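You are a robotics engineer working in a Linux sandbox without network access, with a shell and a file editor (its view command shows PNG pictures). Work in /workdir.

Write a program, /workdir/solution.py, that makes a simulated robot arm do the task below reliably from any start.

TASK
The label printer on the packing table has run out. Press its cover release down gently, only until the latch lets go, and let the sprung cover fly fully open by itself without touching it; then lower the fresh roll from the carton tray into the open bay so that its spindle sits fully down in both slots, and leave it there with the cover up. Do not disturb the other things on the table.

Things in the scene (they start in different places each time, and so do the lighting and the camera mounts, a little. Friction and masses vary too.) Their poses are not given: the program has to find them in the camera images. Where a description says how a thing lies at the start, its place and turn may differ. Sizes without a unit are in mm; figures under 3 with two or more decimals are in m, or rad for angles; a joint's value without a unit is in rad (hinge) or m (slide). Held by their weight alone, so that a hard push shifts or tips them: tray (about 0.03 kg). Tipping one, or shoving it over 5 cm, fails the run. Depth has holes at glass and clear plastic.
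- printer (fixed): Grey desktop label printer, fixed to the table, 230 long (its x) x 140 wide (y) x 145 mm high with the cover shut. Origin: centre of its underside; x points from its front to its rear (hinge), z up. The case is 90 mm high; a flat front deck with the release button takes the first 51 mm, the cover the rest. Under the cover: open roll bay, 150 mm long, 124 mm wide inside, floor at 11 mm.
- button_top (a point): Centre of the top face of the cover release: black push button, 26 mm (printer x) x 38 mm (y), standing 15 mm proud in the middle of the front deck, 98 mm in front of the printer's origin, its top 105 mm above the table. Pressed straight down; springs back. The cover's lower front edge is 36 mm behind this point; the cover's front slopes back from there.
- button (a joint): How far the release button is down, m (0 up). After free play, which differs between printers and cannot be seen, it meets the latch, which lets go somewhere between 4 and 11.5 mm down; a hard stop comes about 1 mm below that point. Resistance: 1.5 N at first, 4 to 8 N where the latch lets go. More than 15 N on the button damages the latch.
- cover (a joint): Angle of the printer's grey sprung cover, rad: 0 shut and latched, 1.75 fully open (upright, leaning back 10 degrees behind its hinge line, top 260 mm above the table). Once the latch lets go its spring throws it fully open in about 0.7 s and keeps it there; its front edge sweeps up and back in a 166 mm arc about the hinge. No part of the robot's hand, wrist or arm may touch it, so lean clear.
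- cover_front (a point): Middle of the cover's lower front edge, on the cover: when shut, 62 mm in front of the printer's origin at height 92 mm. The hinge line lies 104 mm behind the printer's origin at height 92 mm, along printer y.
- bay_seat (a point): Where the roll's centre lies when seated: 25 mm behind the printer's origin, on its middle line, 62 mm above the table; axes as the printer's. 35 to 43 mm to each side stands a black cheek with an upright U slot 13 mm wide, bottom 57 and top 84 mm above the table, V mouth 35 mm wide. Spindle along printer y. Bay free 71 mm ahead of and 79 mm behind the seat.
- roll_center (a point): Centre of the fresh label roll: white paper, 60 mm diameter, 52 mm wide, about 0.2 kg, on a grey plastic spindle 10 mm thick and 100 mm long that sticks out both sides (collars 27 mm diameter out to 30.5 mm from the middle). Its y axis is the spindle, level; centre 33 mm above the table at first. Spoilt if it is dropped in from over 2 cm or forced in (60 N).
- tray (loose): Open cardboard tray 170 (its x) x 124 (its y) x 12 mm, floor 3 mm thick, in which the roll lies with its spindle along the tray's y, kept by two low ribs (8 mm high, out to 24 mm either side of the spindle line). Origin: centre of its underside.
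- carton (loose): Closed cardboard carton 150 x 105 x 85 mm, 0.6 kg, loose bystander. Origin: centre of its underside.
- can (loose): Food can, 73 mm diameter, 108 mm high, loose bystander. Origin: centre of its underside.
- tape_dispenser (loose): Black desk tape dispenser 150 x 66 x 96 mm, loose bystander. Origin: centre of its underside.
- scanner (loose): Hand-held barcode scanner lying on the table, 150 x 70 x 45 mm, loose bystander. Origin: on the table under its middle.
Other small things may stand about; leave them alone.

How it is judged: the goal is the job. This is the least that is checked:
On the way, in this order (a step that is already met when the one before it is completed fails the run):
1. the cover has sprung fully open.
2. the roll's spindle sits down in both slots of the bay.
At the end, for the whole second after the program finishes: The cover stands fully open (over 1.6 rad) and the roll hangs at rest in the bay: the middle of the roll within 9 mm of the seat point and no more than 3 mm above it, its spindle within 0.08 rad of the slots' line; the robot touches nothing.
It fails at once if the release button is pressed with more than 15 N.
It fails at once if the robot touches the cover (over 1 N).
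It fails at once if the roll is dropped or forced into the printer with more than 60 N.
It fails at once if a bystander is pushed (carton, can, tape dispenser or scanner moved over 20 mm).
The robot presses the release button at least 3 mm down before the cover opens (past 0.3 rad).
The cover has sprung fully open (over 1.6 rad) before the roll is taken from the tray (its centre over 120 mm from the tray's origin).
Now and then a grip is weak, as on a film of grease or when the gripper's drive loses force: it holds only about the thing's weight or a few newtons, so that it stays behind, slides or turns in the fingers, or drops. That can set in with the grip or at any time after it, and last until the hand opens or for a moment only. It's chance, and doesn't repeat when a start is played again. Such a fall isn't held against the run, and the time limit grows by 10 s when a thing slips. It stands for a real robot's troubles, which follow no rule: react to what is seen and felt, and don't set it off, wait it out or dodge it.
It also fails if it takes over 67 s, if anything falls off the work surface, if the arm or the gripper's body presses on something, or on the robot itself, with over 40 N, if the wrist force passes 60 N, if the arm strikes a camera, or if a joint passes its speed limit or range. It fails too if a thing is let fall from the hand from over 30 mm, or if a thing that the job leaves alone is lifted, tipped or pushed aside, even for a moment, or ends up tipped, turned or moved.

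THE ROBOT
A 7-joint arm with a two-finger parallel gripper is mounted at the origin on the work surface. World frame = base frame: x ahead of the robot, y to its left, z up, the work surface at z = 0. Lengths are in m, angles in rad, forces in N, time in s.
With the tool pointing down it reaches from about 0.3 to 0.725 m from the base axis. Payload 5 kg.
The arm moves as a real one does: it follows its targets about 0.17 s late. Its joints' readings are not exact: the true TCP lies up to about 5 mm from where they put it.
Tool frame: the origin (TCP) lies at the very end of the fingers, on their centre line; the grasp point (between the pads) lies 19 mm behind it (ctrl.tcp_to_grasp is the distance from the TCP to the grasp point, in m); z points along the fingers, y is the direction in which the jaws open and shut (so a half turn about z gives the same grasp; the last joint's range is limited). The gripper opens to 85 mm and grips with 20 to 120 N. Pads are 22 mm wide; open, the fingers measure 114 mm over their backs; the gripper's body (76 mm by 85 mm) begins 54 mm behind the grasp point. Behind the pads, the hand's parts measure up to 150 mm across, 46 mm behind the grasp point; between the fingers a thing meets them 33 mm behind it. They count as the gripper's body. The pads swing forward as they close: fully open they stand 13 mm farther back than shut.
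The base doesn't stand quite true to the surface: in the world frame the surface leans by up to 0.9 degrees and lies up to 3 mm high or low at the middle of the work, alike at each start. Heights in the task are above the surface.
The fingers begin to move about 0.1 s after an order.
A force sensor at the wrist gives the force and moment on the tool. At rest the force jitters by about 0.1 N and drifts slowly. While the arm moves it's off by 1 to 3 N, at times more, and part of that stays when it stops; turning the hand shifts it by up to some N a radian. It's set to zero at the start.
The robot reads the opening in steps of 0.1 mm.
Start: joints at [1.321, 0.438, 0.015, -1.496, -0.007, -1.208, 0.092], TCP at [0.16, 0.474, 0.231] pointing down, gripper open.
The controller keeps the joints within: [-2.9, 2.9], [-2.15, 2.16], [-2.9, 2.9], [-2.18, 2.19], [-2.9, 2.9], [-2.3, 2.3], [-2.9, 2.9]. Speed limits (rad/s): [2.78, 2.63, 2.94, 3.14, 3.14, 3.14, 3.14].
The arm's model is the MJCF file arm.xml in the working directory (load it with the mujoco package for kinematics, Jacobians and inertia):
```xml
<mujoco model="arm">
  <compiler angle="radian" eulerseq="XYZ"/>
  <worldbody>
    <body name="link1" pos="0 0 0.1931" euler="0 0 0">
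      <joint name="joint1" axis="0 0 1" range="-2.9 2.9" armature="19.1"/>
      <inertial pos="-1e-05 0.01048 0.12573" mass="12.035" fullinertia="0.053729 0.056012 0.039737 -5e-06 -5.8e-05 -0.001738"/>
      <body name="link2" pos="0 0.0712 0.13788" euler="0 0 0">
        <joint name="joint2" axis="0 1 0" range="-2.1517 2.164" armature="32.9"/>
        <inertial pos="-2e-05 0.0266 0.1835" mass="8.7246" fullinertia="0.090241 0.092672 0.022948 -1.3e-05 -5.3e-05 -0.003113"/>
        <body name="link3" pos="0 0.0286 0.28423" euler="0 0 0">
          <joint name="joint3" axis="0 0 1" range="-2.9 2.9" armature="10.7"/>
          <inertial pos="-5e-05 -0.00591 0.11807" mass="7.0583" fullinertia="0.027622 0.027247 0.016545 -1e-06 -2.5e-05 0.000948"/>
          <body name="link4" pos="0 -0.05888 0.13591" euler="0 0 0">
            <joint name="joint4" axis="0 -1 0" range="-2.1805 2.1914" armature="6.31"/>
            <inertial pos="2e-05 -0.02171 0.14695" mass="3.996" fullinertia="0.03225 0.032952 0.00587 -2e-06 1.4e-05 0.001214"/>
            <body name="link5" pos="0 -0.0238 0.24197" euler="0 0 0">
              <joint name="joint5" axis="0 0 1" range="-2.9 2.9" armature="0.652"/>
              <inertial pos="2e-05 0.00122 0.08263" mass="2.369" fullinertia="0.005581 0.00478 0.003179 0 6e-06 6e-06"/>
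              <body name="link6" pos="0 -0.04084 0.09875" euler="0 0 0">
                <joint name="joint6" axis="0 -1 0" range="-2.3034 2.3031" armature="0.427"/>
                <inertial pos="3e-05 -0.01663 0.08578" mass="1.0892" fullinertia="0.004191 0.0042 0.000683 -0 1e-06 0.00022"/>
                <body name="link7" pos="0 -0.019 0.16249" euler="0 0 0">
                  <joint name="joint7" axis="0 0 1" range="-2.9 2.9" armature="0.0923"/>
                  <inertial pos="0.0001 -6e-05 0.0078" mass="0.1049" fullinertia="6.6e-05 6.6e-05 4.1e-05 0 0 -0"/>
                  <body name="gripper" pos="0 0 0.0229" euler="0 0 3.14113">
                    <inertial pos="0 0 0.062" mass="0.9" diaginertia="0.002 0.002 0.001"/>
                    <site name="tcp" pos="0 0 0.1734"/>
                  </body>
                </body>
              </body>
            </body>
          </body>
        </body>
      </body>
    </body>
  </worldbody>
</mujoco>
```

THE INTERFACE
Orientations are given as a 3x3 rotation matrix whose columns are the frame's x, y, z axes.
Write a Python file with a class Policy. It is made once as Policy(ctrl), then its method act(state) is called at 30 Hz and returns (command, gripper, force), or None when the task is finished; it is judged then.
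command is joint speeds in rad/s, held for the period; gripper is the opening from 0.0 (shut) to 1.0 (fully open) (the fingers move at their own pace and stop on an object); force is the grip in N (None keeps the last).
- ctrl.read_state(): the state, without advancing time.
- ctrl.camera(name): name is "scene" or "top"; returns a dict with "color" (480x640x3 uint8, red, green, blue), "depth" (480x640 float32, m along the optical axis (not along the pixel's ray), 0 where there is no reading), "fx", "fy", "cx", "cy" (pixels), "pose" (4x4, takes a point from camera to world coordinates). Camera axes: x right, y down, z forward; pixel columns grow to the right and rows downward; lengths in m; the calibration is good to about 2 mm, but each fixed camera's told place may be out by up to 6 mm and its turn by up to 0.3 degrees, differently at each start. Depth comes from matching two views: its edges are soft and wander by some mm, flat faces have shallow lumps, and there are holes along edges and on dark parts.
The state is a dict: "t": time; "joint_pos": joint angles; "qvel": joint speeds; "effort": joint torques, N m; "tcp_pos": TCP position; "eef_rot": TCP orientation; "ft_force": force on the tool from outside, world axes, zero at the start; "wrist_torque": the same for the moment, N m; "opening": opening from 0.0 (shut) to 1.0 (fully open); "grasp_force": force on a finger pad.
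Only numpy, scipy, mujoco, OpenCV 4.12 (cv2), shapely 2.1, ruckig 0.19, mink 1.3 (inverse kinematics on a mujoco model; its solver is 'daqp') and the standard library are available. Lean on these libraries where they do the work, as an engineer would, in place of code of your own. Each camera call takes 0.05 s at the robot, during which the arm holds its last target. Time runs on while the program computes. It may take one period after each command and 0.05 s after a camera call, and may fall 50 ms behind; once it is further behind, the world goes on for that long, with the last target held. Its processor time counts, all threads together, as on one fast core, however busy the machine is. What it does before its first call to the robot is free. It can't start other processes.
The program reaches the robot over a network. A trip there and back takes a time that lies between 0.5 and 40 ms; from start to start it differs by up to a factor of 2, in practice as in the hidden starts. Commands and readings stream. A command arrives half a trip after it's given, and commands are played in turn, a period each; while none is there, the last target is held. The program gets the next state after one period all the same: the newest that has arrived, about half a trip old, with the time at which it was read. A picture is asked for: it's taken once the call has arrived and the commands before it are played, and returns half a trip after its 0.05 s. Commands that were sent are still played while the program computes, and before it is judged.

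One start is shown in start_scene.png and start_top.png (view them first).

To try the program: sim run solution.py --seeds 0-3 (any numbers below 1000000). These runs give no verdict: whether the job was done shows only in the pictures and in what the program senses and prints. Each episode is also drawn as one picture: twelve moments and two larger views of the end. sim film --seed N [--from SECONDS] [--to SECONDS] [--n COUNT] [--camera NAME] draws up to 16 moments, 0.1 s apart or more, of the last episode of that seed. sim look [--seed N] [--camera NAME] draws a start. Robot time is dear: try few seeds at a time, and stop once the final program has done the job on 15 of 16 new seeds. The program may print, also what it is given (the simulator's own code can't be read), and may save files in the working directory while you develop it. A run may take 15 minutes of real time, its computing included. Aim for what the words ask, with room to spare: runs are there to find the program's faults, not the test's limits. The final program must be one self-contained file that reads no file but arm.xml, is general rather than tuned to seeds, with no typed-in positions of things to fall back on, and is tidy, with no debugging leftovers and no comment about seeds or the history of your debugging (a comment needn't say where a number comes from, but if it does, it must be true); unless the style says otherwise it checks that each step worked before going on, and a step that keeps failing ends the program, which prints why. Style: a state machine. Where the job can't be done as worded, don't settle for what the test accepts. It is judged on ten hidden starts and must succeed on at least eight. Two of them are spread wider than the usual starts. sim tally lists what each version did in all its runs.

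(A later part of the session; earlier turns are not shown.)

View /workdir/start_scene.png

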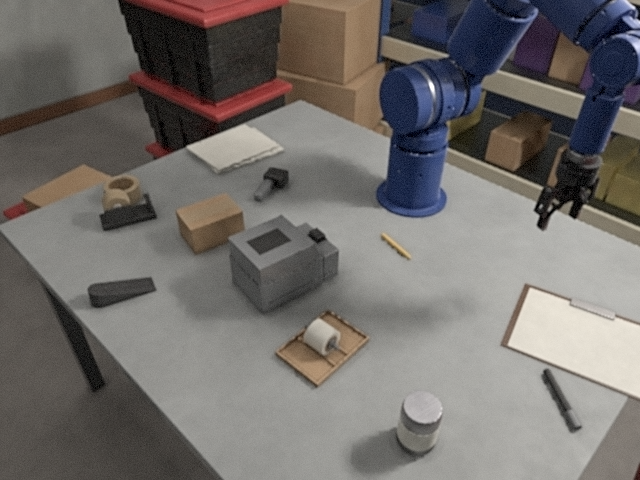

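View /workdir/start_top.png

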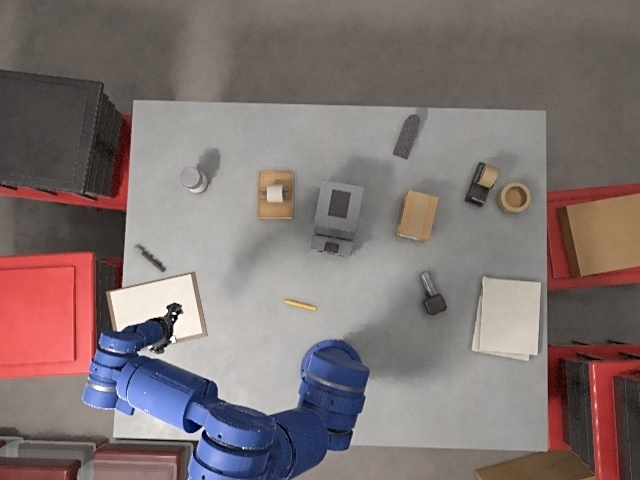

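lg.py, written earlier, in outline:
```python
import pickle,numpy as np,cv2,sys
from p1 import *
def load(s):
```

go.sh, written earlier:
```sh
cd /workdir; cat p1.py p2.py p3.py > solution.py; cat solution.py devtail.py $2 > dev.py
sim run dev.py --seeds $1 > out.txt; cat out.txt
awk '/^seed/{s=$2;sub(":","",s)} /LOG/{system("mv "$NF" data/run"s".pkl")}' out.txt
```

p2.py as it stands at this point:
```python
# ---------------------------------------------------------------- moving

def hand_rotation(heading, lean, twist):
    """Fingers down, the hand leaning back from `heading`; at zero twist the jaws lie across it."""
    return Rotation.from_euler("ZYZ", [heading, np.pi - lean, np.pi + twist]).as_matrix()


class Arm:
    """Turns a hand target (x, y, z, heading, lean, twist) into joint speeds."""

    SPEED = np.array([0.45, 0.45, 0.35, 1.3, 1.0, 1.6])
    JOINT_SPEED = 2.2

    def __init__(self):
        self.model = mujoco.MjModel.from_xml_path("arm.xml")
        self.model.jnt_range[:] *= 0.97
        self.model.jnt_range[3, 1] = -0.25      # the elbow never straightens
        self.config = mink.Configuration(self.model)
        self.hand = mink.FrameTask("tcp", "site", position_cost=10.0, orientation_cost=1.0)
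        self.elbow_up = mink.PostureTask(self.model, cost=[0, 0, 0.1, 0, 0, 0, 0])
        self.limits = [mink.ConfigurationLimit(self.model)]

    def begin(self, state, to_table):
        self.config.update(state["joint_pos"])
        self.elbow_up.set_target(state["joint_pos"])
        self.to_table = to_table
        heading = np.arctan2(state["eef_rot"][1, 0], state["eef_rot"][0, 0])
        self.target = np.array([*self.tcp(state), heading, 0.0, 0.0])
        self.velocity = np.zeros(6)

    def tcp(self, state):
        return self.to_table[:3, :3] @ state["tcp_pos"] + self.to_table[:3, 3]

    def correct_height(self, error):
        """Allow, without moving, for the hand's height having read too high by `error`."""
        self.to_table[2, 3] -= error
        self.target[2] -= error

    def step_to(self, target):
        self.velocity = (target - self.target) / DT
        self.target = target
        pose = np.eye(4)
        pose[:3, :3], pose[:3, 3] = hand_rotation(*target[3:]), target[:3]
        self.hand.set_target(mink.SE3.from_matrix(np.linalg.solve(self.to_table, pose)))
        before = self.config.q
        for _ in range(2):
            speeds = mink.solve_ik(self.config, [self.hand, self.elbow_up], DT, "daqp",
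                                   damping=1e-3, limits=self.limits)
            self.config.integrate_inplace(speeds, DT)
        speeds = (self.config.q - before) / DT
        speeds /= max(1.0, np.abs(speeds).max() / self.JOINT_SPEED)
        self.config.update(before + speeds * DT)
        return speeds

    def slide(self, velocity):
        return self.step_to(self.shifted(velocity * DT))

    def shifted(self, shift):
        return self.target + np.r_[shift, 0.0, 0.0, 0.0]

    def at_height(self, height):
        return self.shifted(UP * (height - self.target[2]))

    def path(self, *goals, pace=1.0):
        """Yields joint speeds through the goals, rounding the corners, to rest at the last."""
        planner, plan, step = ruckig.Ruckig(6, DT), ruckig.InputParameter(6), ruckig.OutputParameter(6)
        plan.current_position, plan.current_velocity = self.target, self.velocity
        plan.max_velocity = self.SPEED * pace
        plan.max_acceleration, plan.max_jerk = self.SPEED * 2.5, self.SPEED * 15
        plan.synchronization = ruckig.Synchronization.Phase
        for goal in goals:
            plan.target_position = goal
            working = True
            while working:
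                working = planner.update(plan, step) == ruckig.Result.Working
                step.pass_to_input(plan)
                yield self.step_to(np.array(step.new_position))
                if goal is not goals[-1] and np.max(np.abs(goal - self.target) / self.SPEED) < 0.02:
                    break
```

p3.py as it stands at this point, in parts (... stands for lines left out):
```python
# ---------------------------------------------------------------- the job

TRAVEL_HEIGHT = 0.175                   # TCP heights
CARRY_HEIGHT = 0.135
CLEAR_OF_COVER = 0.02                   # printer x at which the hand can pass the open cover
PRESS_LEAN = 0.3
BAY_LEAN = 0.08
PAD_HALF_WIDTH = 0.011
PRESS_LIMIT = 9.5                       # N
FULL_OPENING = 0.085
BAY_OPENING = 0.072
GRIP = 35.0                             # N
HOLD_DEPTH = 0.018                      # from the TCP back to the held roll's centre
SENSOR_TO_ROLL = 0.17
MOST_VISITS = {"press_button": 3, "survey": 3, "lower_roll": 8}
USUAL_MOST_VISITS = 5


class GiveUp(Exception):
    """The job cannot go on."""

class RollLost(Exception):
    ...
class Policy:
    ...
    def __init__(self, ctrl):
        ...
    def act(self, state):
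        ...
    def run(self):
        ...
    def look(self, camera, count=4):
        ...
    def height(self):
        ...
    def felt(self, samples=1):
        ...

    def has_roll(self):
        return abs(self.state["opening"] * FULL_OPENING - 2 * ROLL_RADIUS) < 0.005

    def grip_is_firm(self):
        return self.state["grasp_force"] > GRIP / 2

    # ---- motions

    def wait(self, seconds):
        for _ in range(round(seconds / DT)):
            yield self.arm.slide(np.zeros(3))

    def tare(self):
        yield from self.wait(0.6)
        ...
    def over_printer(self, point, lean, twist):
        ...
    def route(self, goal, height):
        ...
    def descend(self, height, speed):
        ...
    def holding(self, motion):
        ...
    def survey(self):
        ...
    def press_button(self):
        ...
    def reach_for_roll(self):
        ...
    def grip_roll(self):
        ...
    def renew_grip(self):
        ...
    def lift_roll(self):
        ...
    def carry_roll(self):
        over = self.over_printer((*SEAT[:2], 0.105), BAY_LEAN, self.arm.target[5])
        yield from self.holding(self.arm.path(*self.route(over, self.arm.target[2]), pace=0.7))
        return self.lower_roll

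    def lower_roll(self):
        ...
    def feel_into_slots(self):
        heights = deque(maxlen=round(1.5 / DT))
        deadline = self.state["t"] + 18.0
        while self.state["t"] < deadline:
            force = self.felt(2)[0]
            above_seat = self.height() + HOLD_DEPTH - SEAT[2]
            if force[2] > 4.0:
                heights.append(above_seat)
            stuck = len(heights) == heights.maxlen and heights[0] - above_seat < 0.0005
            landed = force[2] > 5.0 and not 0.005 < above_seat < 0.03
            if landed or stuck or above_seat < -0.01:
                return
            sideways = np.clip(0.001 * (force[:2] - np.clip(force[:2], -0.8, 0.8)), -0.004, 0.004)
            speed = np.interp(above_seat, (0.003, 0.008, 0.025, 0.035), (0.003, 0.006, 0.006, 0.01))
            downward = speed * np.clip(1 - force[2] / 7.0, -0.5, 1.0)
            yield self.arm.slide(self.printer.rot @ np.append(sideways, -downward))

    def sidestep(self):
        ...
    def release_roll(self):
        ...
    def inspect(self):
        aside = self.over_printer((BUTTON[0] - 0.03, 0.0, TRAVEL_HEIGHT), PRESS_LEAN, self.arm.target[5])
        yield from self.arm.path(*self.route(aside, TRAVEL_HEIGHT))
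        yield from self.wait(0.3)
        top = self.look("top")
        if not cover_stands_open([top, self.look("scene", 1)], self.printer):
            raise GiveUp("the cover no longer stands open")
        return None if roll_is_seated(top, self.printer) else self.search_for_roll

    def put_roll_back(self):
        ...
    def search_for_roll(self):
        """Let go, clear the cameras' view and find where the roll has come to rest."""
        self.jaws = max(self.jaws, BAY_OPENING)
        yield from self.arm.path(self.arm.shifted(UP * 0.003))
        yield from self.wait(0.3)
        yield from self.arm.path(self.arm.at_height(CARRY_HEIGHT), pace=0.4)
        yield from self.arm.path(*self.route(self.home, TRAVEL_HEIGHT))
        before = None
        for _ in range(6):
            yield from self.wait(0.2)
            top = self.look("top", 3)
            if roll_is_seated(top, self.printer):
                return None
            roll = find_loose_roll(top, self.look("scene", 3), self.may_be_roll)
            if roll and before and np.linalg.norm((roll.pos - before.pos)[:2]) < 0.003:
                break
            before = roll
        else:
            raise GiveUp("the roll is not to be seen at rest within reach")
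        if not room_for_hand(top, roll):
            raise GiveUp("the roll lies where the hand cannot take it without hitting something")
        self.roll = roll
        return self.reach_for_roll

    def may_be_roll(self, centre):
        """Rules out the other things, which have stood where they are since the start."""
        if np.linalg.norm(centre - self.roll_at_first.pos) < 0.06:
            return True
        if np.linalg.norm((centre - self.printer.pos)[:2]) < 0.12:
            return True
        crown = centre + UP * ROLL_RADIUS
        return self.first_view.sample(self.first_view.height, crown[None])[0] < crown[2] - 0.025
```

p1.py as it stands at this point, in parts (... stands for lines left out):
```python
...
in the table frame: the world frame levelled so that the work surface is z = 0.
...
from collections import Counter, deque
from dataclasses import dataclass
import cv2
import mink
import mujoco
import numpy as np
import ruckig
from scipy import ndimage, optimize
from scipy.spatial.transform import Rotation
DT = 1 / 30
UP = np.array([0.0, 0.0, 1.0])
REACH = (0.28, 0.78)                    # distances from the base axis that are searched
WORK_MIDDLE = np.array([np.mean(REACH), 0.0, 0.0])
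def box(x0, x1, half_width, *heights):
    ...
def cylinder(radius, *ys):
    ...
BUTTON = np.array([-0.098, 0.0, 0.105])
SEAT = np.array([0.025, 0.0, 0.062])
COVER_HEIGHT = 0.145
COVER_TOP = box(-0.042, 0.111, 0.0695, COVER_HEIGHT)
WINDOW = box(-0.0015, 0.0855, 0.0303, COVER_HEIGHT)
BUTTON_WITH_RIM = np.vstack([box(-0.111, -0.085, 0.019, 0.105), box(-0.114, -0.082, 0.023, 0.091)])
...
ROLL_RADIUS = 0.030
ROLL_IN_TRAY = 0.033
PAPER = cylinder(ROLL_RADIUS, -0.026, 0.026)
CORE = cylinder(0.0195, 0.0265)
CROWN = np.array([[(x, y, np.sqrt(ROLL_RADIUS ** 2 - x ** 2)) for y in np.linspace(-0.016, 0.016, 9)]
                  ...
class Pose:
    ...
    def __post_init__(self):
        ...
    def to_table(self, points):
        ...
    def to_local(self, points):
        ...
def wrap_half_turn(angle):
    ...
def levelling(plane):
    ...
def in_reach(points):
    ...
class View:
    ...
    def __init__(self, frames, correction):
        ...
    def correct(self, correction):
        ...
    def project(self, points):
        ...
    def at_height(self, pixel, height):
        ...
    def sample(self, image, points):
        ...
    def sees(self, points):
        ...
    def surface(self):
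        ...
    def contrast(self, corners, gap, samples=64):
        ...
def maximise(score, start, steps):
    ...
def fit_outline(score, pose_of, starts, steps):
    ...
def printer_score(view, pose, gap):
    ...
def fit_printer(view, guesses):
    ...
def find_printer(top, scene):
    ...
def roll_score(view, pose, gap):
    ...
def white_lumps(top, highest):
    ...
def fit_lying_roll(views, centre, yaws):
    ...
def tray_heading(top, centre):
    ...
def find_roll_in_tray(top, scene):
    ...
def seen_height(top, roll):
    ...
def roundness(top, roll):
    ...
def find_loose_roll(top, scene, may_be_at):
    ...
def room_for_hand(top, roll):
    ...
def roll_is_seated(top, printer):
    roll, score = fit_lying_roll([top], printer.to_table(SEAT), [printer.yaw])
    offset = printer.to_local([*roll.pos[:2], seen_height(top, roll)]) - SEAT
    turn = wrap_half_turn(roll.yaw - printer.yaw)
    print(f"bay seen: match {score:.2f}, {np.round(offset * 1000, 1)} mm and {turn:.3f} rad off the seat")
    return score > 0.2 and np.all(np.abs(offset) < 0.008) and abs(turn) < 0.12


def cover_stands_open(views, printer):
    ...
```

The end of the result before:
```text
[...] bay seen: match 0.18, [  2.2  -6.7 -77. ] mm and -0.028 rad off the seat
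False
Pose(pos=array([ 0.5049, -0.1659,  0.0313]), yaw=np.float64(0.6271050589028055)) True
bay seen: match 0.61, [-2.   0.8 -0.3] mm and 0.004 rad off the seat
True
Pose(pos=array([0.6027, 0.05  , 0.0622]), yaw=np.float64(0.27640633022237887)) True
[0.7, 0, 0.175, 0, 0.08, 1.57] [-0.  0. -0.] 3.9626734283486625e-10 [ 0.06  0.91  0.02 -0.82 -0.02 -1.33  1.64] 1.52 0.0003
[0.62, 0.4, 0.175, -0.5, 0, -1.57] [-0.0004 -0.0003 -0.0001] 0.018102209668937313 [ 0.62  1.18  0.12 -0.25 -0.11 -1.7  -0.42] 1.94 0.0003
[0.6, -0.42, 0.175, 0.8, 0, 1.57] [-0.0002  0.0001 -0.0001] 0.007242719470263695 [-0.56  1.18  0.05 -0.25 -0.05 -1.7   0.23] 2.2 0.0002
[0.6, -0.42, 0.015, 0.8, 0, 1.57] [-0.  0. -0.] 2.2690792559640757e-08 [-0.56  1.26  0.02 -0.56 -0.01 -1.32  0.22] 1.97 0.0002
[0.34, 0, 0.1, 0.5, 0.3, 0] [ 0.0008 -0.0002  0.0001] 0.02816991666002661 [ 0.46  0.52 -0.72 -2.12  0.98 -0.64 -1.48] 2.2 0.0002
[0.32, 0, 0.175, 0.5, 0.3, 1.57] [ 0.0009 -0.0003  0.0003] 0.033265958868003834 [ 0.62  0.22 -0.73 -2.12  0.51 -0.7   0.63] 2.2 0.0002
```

```bash
cd /workdir; sed -i 's/SPEED = np.array(\[0.45, 0.45, 0.35, 1.3, 1.0, 1.6\])/SPEED = np.array([0.4, 0.4, 0.3, 1.2, 1.0, 1.4])/' p2.py; sed -i 's/^PRESS_LEAN = 0.3/PRESS_LEAN = 0.27/' p3.py; bash go.sh 2-5
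```

```text
seed 2: ran (34.25 s, 0.11 s of it while the program computed)
  peaks (forces smoothed over 0.04 s; joint_speed as a share of its limit): {'wrist_N': 15.77, 'joint_speed': 0.7}
  printed:
    [0.0 survey] LOG /workdir/data/r_2850112.pkl
    [0.0 press_button] button pressed 5.0 mm, resistance 4.5 N
    [9.5 reach_for_roll] [14.6 grip_roll] [15.2 lift_roll] [16.1 carry_roll] [18.3 lower_roll] the roll came to rest -0.5 mm above the seat
    [29.2 release_roll] [30.7 inspect] bay seen: match 0.61, [ 0.1  2.1 -1.9] mm and 0.009 rad off the seat
    done: the roll is seated and the cover is open
    [32.7 end] 
seed 3: ran (33.82 s, 0.12 s of it while the program computed)
  peaks (forces smoothed over 0.04 s; joint_speed as a share of its limit): {'wrist_N': 17.85, 'joint_speed': 0.47}
  printed:
    [0.0 survey] LOG /workdir/data/r_2980382.pkl
    [0.0 press_button] button pressed 9.5 mm, resistance 5.1 N
    [11.3 reach_for_roll] [16.4 grip_roll] [17.0 lift_roll] [18.0 carry_roll] [19.8 lower_roll] the roll came to rest 1.7 mm above the seat
    [28.8 release_roll] [30.3 inspect] bay seen: match 0.62, [-0.3  0.5  0.6] mm and 0.004 rad off the seat
    done: the roll is seated and the cover is open
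    [32.3 end] 
seed 4: ran (33.89 s, 0.1 s of it while the program computed)
  peaks (forces smoothed over 0.04 s; joint_speed as a share of its limit): {'wrist_N': 15.77, 'joint_speed': 0.62}
  printed:
    [0.0 survey] LOG /workdir/data/r_2746441.pkl
    [0.0 press_button] button pressed 6.0 mm, resistance 4.6 N
    [9.8 reach_for_roll] [15.5 grip_roll] [16.1 lift_roll] [17.1 carry_roll] [19.4 lower_roll] the roll came to rest 0.8 mm above the seat
    [28.9 release_roll] [30.4 inspect] bay seen: match 0.65, [-2.2  3.5 -4.4] mm and -0.000 rad off the seat
    done: the roll is seated and the cover is open
    [32.3 end] 
seed 5: ran (32.58 s, 0.11 s of it while the program computed)
  peaks (forces smoothed over 0.04 s; joint_speed as a share of its limit): {'wrist_N': 13.65, 'joint_speed': 0.61}
  printed:
    [0.0 survey] LOG /workdir/data/r_2835787.pkl
    [0.0 press_button] button pressed 4.4 mm, resistance 4.4 N
    [9.3 reach_for_roll] [14.3 grip_roll] [14.9 lift_roll] [15.9 carry_roll] [18.4 lower_roll] the roll came to rest 1.2 mm above the seat
    [27.6 release_roll] [29.1 inspect] bay seen: match 0.62, [-1.2 -2.7 -2.3] mm and -0.007 rad off the seat
    done: the roll is seated and the cover is open
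    [31.0 end] 
seed 2 drawn, picture: /workdir/pics/film_14_2.png
seed 3 drawn, picture: /workdir/pics/film_14_3.png
seed 4 drawn, picture: /workdir/pics/film_14_4.png
seed 5 drawn, picture: /workdir/pics/film_14_5.png
4 run
```

```bash
cd /workdir; python3 lg.py 2 18 30; cp pics/p.png pics/p0.png; for s in 2 3 4 5; do cp data/run$s.pkl data/runN$s.pkl; done; cat > inj.py <<'E'
_Q=Policy
class Policy(_Q):
    done=False
    def carry_roll(s):
        k=int(abs(s.first_view.told_pose[0,3])*1e7)
        off={2980382:(0,-.014),2746441:(.008,.005),2835787:(-.009,0)}.get(k)
        first=not s.done;s.done=True
        o=off if off and first else (0,0)
        over = s.over_printer((SEAT[0]+o[0],o[1], 0.105), BAY_LEAN, s.arm.target[5])
        for v in s.holding(s.arm.path(*s.route(over, s.arm.target[2]), pace=0.7)):
            if first and off is None and abs(s.printer.to_local(s.arm.target[:3])[1])<.24: s.jaws=.075
            yield v
        return s.lower_roll
E
bash go.sh 3-6 inj.py; python3 lg.py 4 19 45; cp pics/p.png pics/p1.png;  python3 lg.py 5 18 40
```

View /workdir/pics/p1.png

View /workdir/pics/p.png

```text
seed 3: ran (35.99 s, 0.12 s of it while the program computed)
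  peaks (forces smoothed over 0.04 s; joint_speed as a share of its limit): {'wrist_N': 17.85, 'joint_speed': 0.47}
  printed:
    [0.0 survey] LOG /workdir/data/r_2980382.pkl
    [0.0 press_button] button pressed 9.5 mm, resistance 5.1 N
    [11.3 reach_for_roll] [16.4 grip_roll] [17.0 lift_roll] [18.0 carry_roll] [19.7 lower_roll] the roll came to rest 47.7 mm above the seat
    [21.9 sidestep] [22.7 lower_roll] the roll came to rest 1.7 mm above the seat
    [31.0 release_roll] [32.5 inspect] bay seen: match 0.63, [-0.3 -2.6 -1.1] mm and -0.012 rad off the seat
    done: the roll is seated and the cover is open
    [34.4 end] 
seed 4: ran (39.98 s, 0.12 s of it while the program computed)
  peaks (forces smoothed over 0.04 s; joint_speed as a share of its limit): {'wrist_N': 15.77, 'joint_speed': 0.62}
  printed:
    [0.0 survey] LOG /workdir/data/r_2746441.pkl
    [0.0 press_button] button pressed 6.0 mm, resistance 4.8 N
    [9.9 reach_for_roll] [15.5 grip_roll] [16.1 lift_roll] [17.1 carry_roll] [19.5 lower_roll] the roll came to rest 22.7 mm above the seat
    [27.8 sidestep] [28.5 lower_roll] the roll came to rest 0.8 mm above the seat
    [35.0 release_roll] [36.5 inspect] bay seen: match 0.66, [-1.3  0.8 -3.7] mm and -0.010 rad off the seat
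    done: the roll is seated and the cover is open
    [38.4 end] 
seed 5: ran (34.8 s, 0.12 s of it while the program computed)
  peaks (forces smoothed over 0.04 s; joint_speed as a share of its limit): {'wrist_N': 18.75, 'joint_speed': 0.61}
  printed:
    [0.0 survey] LOG /workdir/data/r_2835787.pkl
    [0.0 press_button] button pressed 4.4 mm, resistance 4.4 N
    [9.4 reach_for_roll] [14.4 grip_roll] [15.0 lift_roll] [16.0 carry_roll] [18.4 lower_roll] the roll came to rest 1.2 mm above the seat
    [29.8 release_roll] [31.3 inspect] bay seen: match 0.63, [-2.2 -2.9 -2.3] mm and 0.003 rad off the seat
    done: the roll is seated and the cover is open
    [33.2 end] 
seed 6: ran (45.61 s, 0.5 s of it while the program computed)
  peaks (forces smoothed over 0.04 s; joint_speed as a share of its limit): {'wrist_N': 15.05, 'joint_speed': 0.5}
  printed:
    [0.0 survey] LOG /workdir/data/r_3107381.pkl
    [0.0 press_button] button pressed 7.6 mm, resistance 5.1 N
    [10.2 reach_for_roll] [15.2 grip_roll] [15.8 lift_roll] [16.8 carry_roll] the roll slipped out of the fingers in carry_roll
    [17.8 search_for_roll] bay seen: match 0.13, [ 17.2   8.4 -77.9] mm and 0.010 rad off the seat
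    bay seen: match 0.13, [ 16.2   8.4 -78.7] mm and 0.011 rad off the seat
    [22.5 reach_for_roll] [28.4 grip_roll] [29.0 lift_roll] [30.0 carry_roll] [31.5 lower_roll] the roll came to rest 1.4 mm above the seat
    [40.6 release_roll] [42.1 inspect] bay seen: match 0.48, [ 1.  -1.3 -1.2] mm and 0.004 rad off the seat
    done: the roll is seated and the cover is open
    [44.0 end] 
seed 3 drawn, picture: /workdir/pics/film_18_3.png
seed 4 drawn, picture: /workdir/pics/film_18_4.png
seed 5 drawn, picture: /workdir/pics/film_18_5.png
seed 6 drawn, picture: /workdir/pics/film_18_6.png
4 run
```

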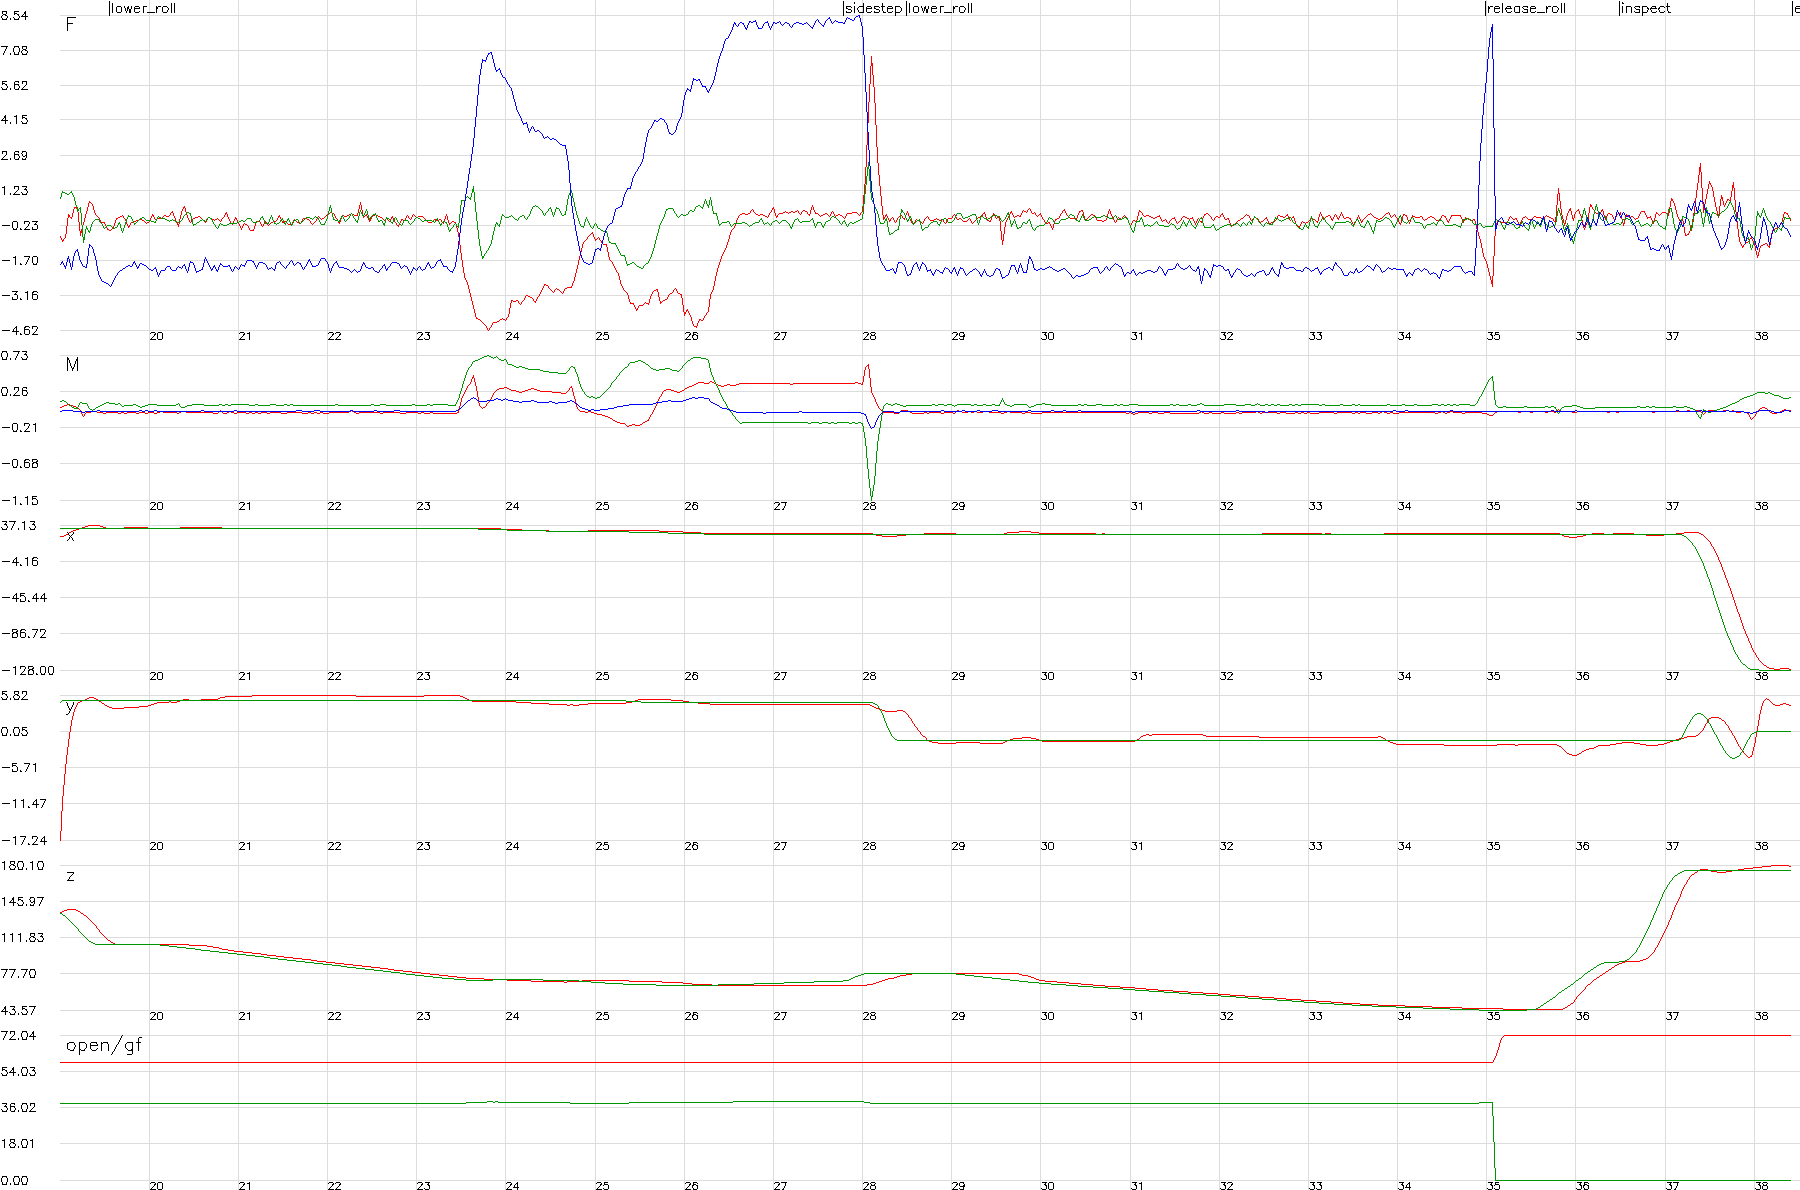

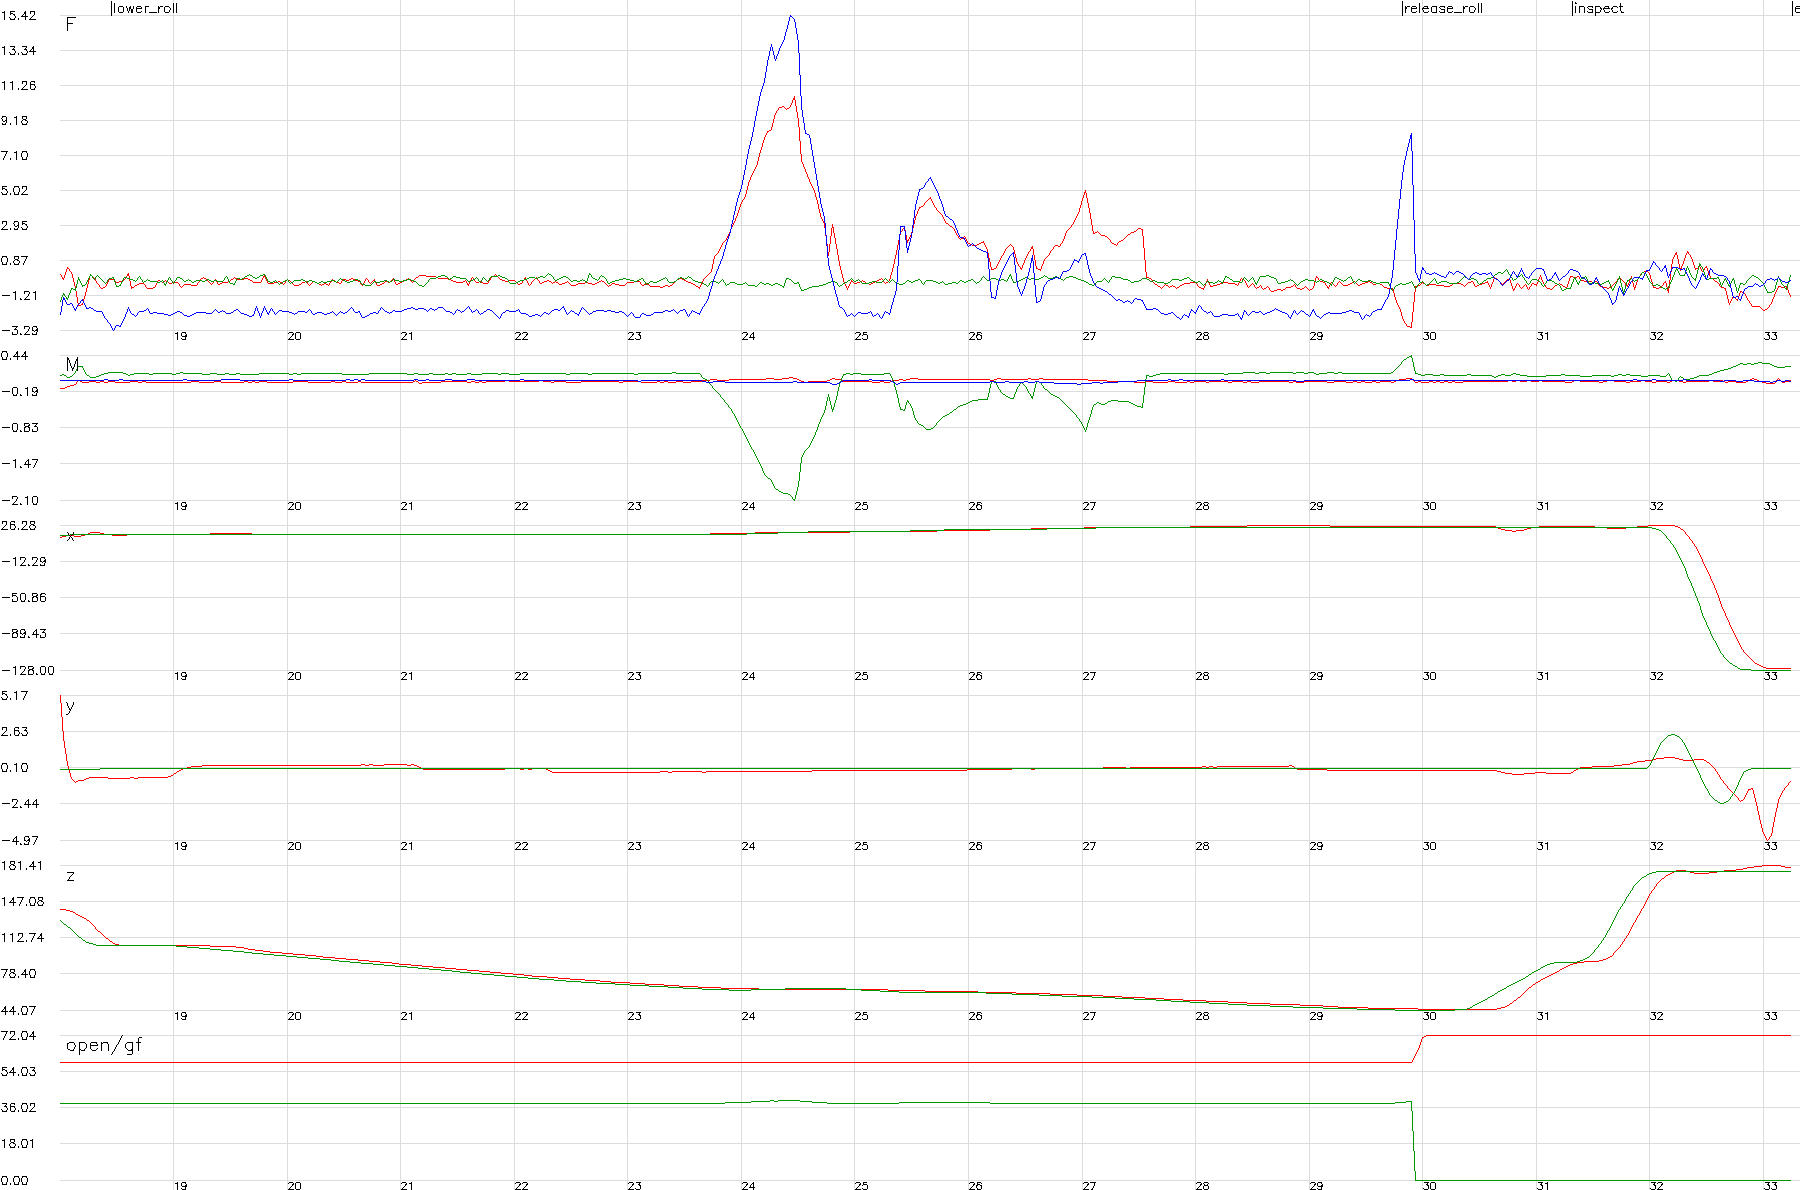

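```bash
cd /workdir; python3 - <<'E'
s=open('p3.py').read()
s=s.replace('''            stuck = len(heights) == heights.maxlen and heights[0] - above_seat < 0.0005
            landed = force[2] > 5.0 and not 0.005 < above_seat < 0.03
            if landed or stuck or above_seat < -0.01:
''','''            stuck = (len(heights) == heights.maxlen and heights[0] - above_seat < 0.0005
                     and force[2] > max(4.0, 2 * abs(force[0])))
            landed = force[2] > 5.0 and not 0.005 < above_seat < 0.035
            sliding_up_pads = force[2] > 1.5 and above_seat < -0.004
            if landed or stuck or sliding_up_pads or above_seat < -0.009:
''').replace('(*SEAT[:2], 0.105)','(*SEAT[:2], HOVER_HEIGHT)').replace("CARRY_HEIGHT = 0.135\n","CARRY_HEIGHT = 0.135\nHOVER_HEIGHT = 0.103\n")
s=s.replace('''            if roll_is_seated(top, self.printer):
                return None
            roll = find_loose_roll(top, self.look("scene", 3), self.may_be_roll)
''','''            if self.job_is_done(top, scene):
                print("the roll was found in its slots; if it fell there it may be spoilt")
                return None
            roll = find_loose_roll(top, scene, self.may_be_roll)
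''').replace('top = self.look("top", 3)','top, scene = self.look("top", 3), self.look("scene", 3)')
s=s.replace('''        top = self.look("top")
        if not cover_stands_open([top, self.look("scene", 1)], self.printer):
            raise GiveUp("the cover no longer stands open")
        return None if roll_is_seated(top, self.printer) else self.search_for_roll
''','''        done = self.job_is_done(self.look("top"), self.look("scene", 1))
        return None if done else self.search_for_roll
''')
i=s.index("\n    def may_be_roll");m=s[i:];s=s[:i]
s=s.replace('''
    # ---- motions''','''
    def job_is_done(self, top, scene):
        if not cover_stands_open([top, scene], self.printer):
            raise GiveUp("the cover no longer stands open")
        return roll_is_seated(top, self.printer)
'''+m+'''
    # ---- motions''')
s=s.replace("SENSOR_TO_ROLL = 0.17\n","SENSOR_TO_ROLL = 0.17                   # lever of a sideways force about the wrist sensor\n")
s=s.replace("the roll came to rest","the lowering stopped")
open('p3.py','w').write(s)
s=open('p1.py').read()
s=''.join(l for l in s.splitlines(True) if 'bay seen' not in l).replace("np.abs(offset) < 0.008","np.abs(offset) < 0.009")
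open('p1.py','w').write(s)
from lg import *
for k in ('N2','N3','N4','N5','6'):
    S,C,P,_=load(k);X=[x for x in S if x[1]=='press_button'];g=np.array([x[0]['grasp_force'] for x in X]);F=np.array([x[0]['ft_force'] for x in X]);i=np.nonzero(g>.1)[0]
    f=F-F[i[0]-10:i[0]-2].mean(0);print(k,'touch z',X[i[0]][3][2].round(4),'max |F|',np.linalg.norm(f[i],axis=1).max().round(1),'Fz',f[i,2].max().round(1),'pad',2*g.max().round(1))
plot('N4',7.5,12)
E
sim film --seed 6 --from 17 --to 29 --n 8 --camera scene
```

View /workdir/pics/p.png

View /workdir/pics/film_18_6.png

```text
N2 touch z 0.1079 max |F| 9.8 Fz 6.5 pad 6.4
N3 touch z 0.1081 max |F| 8.9 Fz 7.4 pad 7.2
N4 touch z 0.1077 max |F| 7.7 Fz 6.7 pad 6.6
N5 touch z 0.1079 max |F| 8.3 Fz 6.6 pad 6.4
6 touch z 0.108 max |F| 9.8 Fz 7.2 pad 6.8
picture: /workdir/pics/part_1_6.png
```

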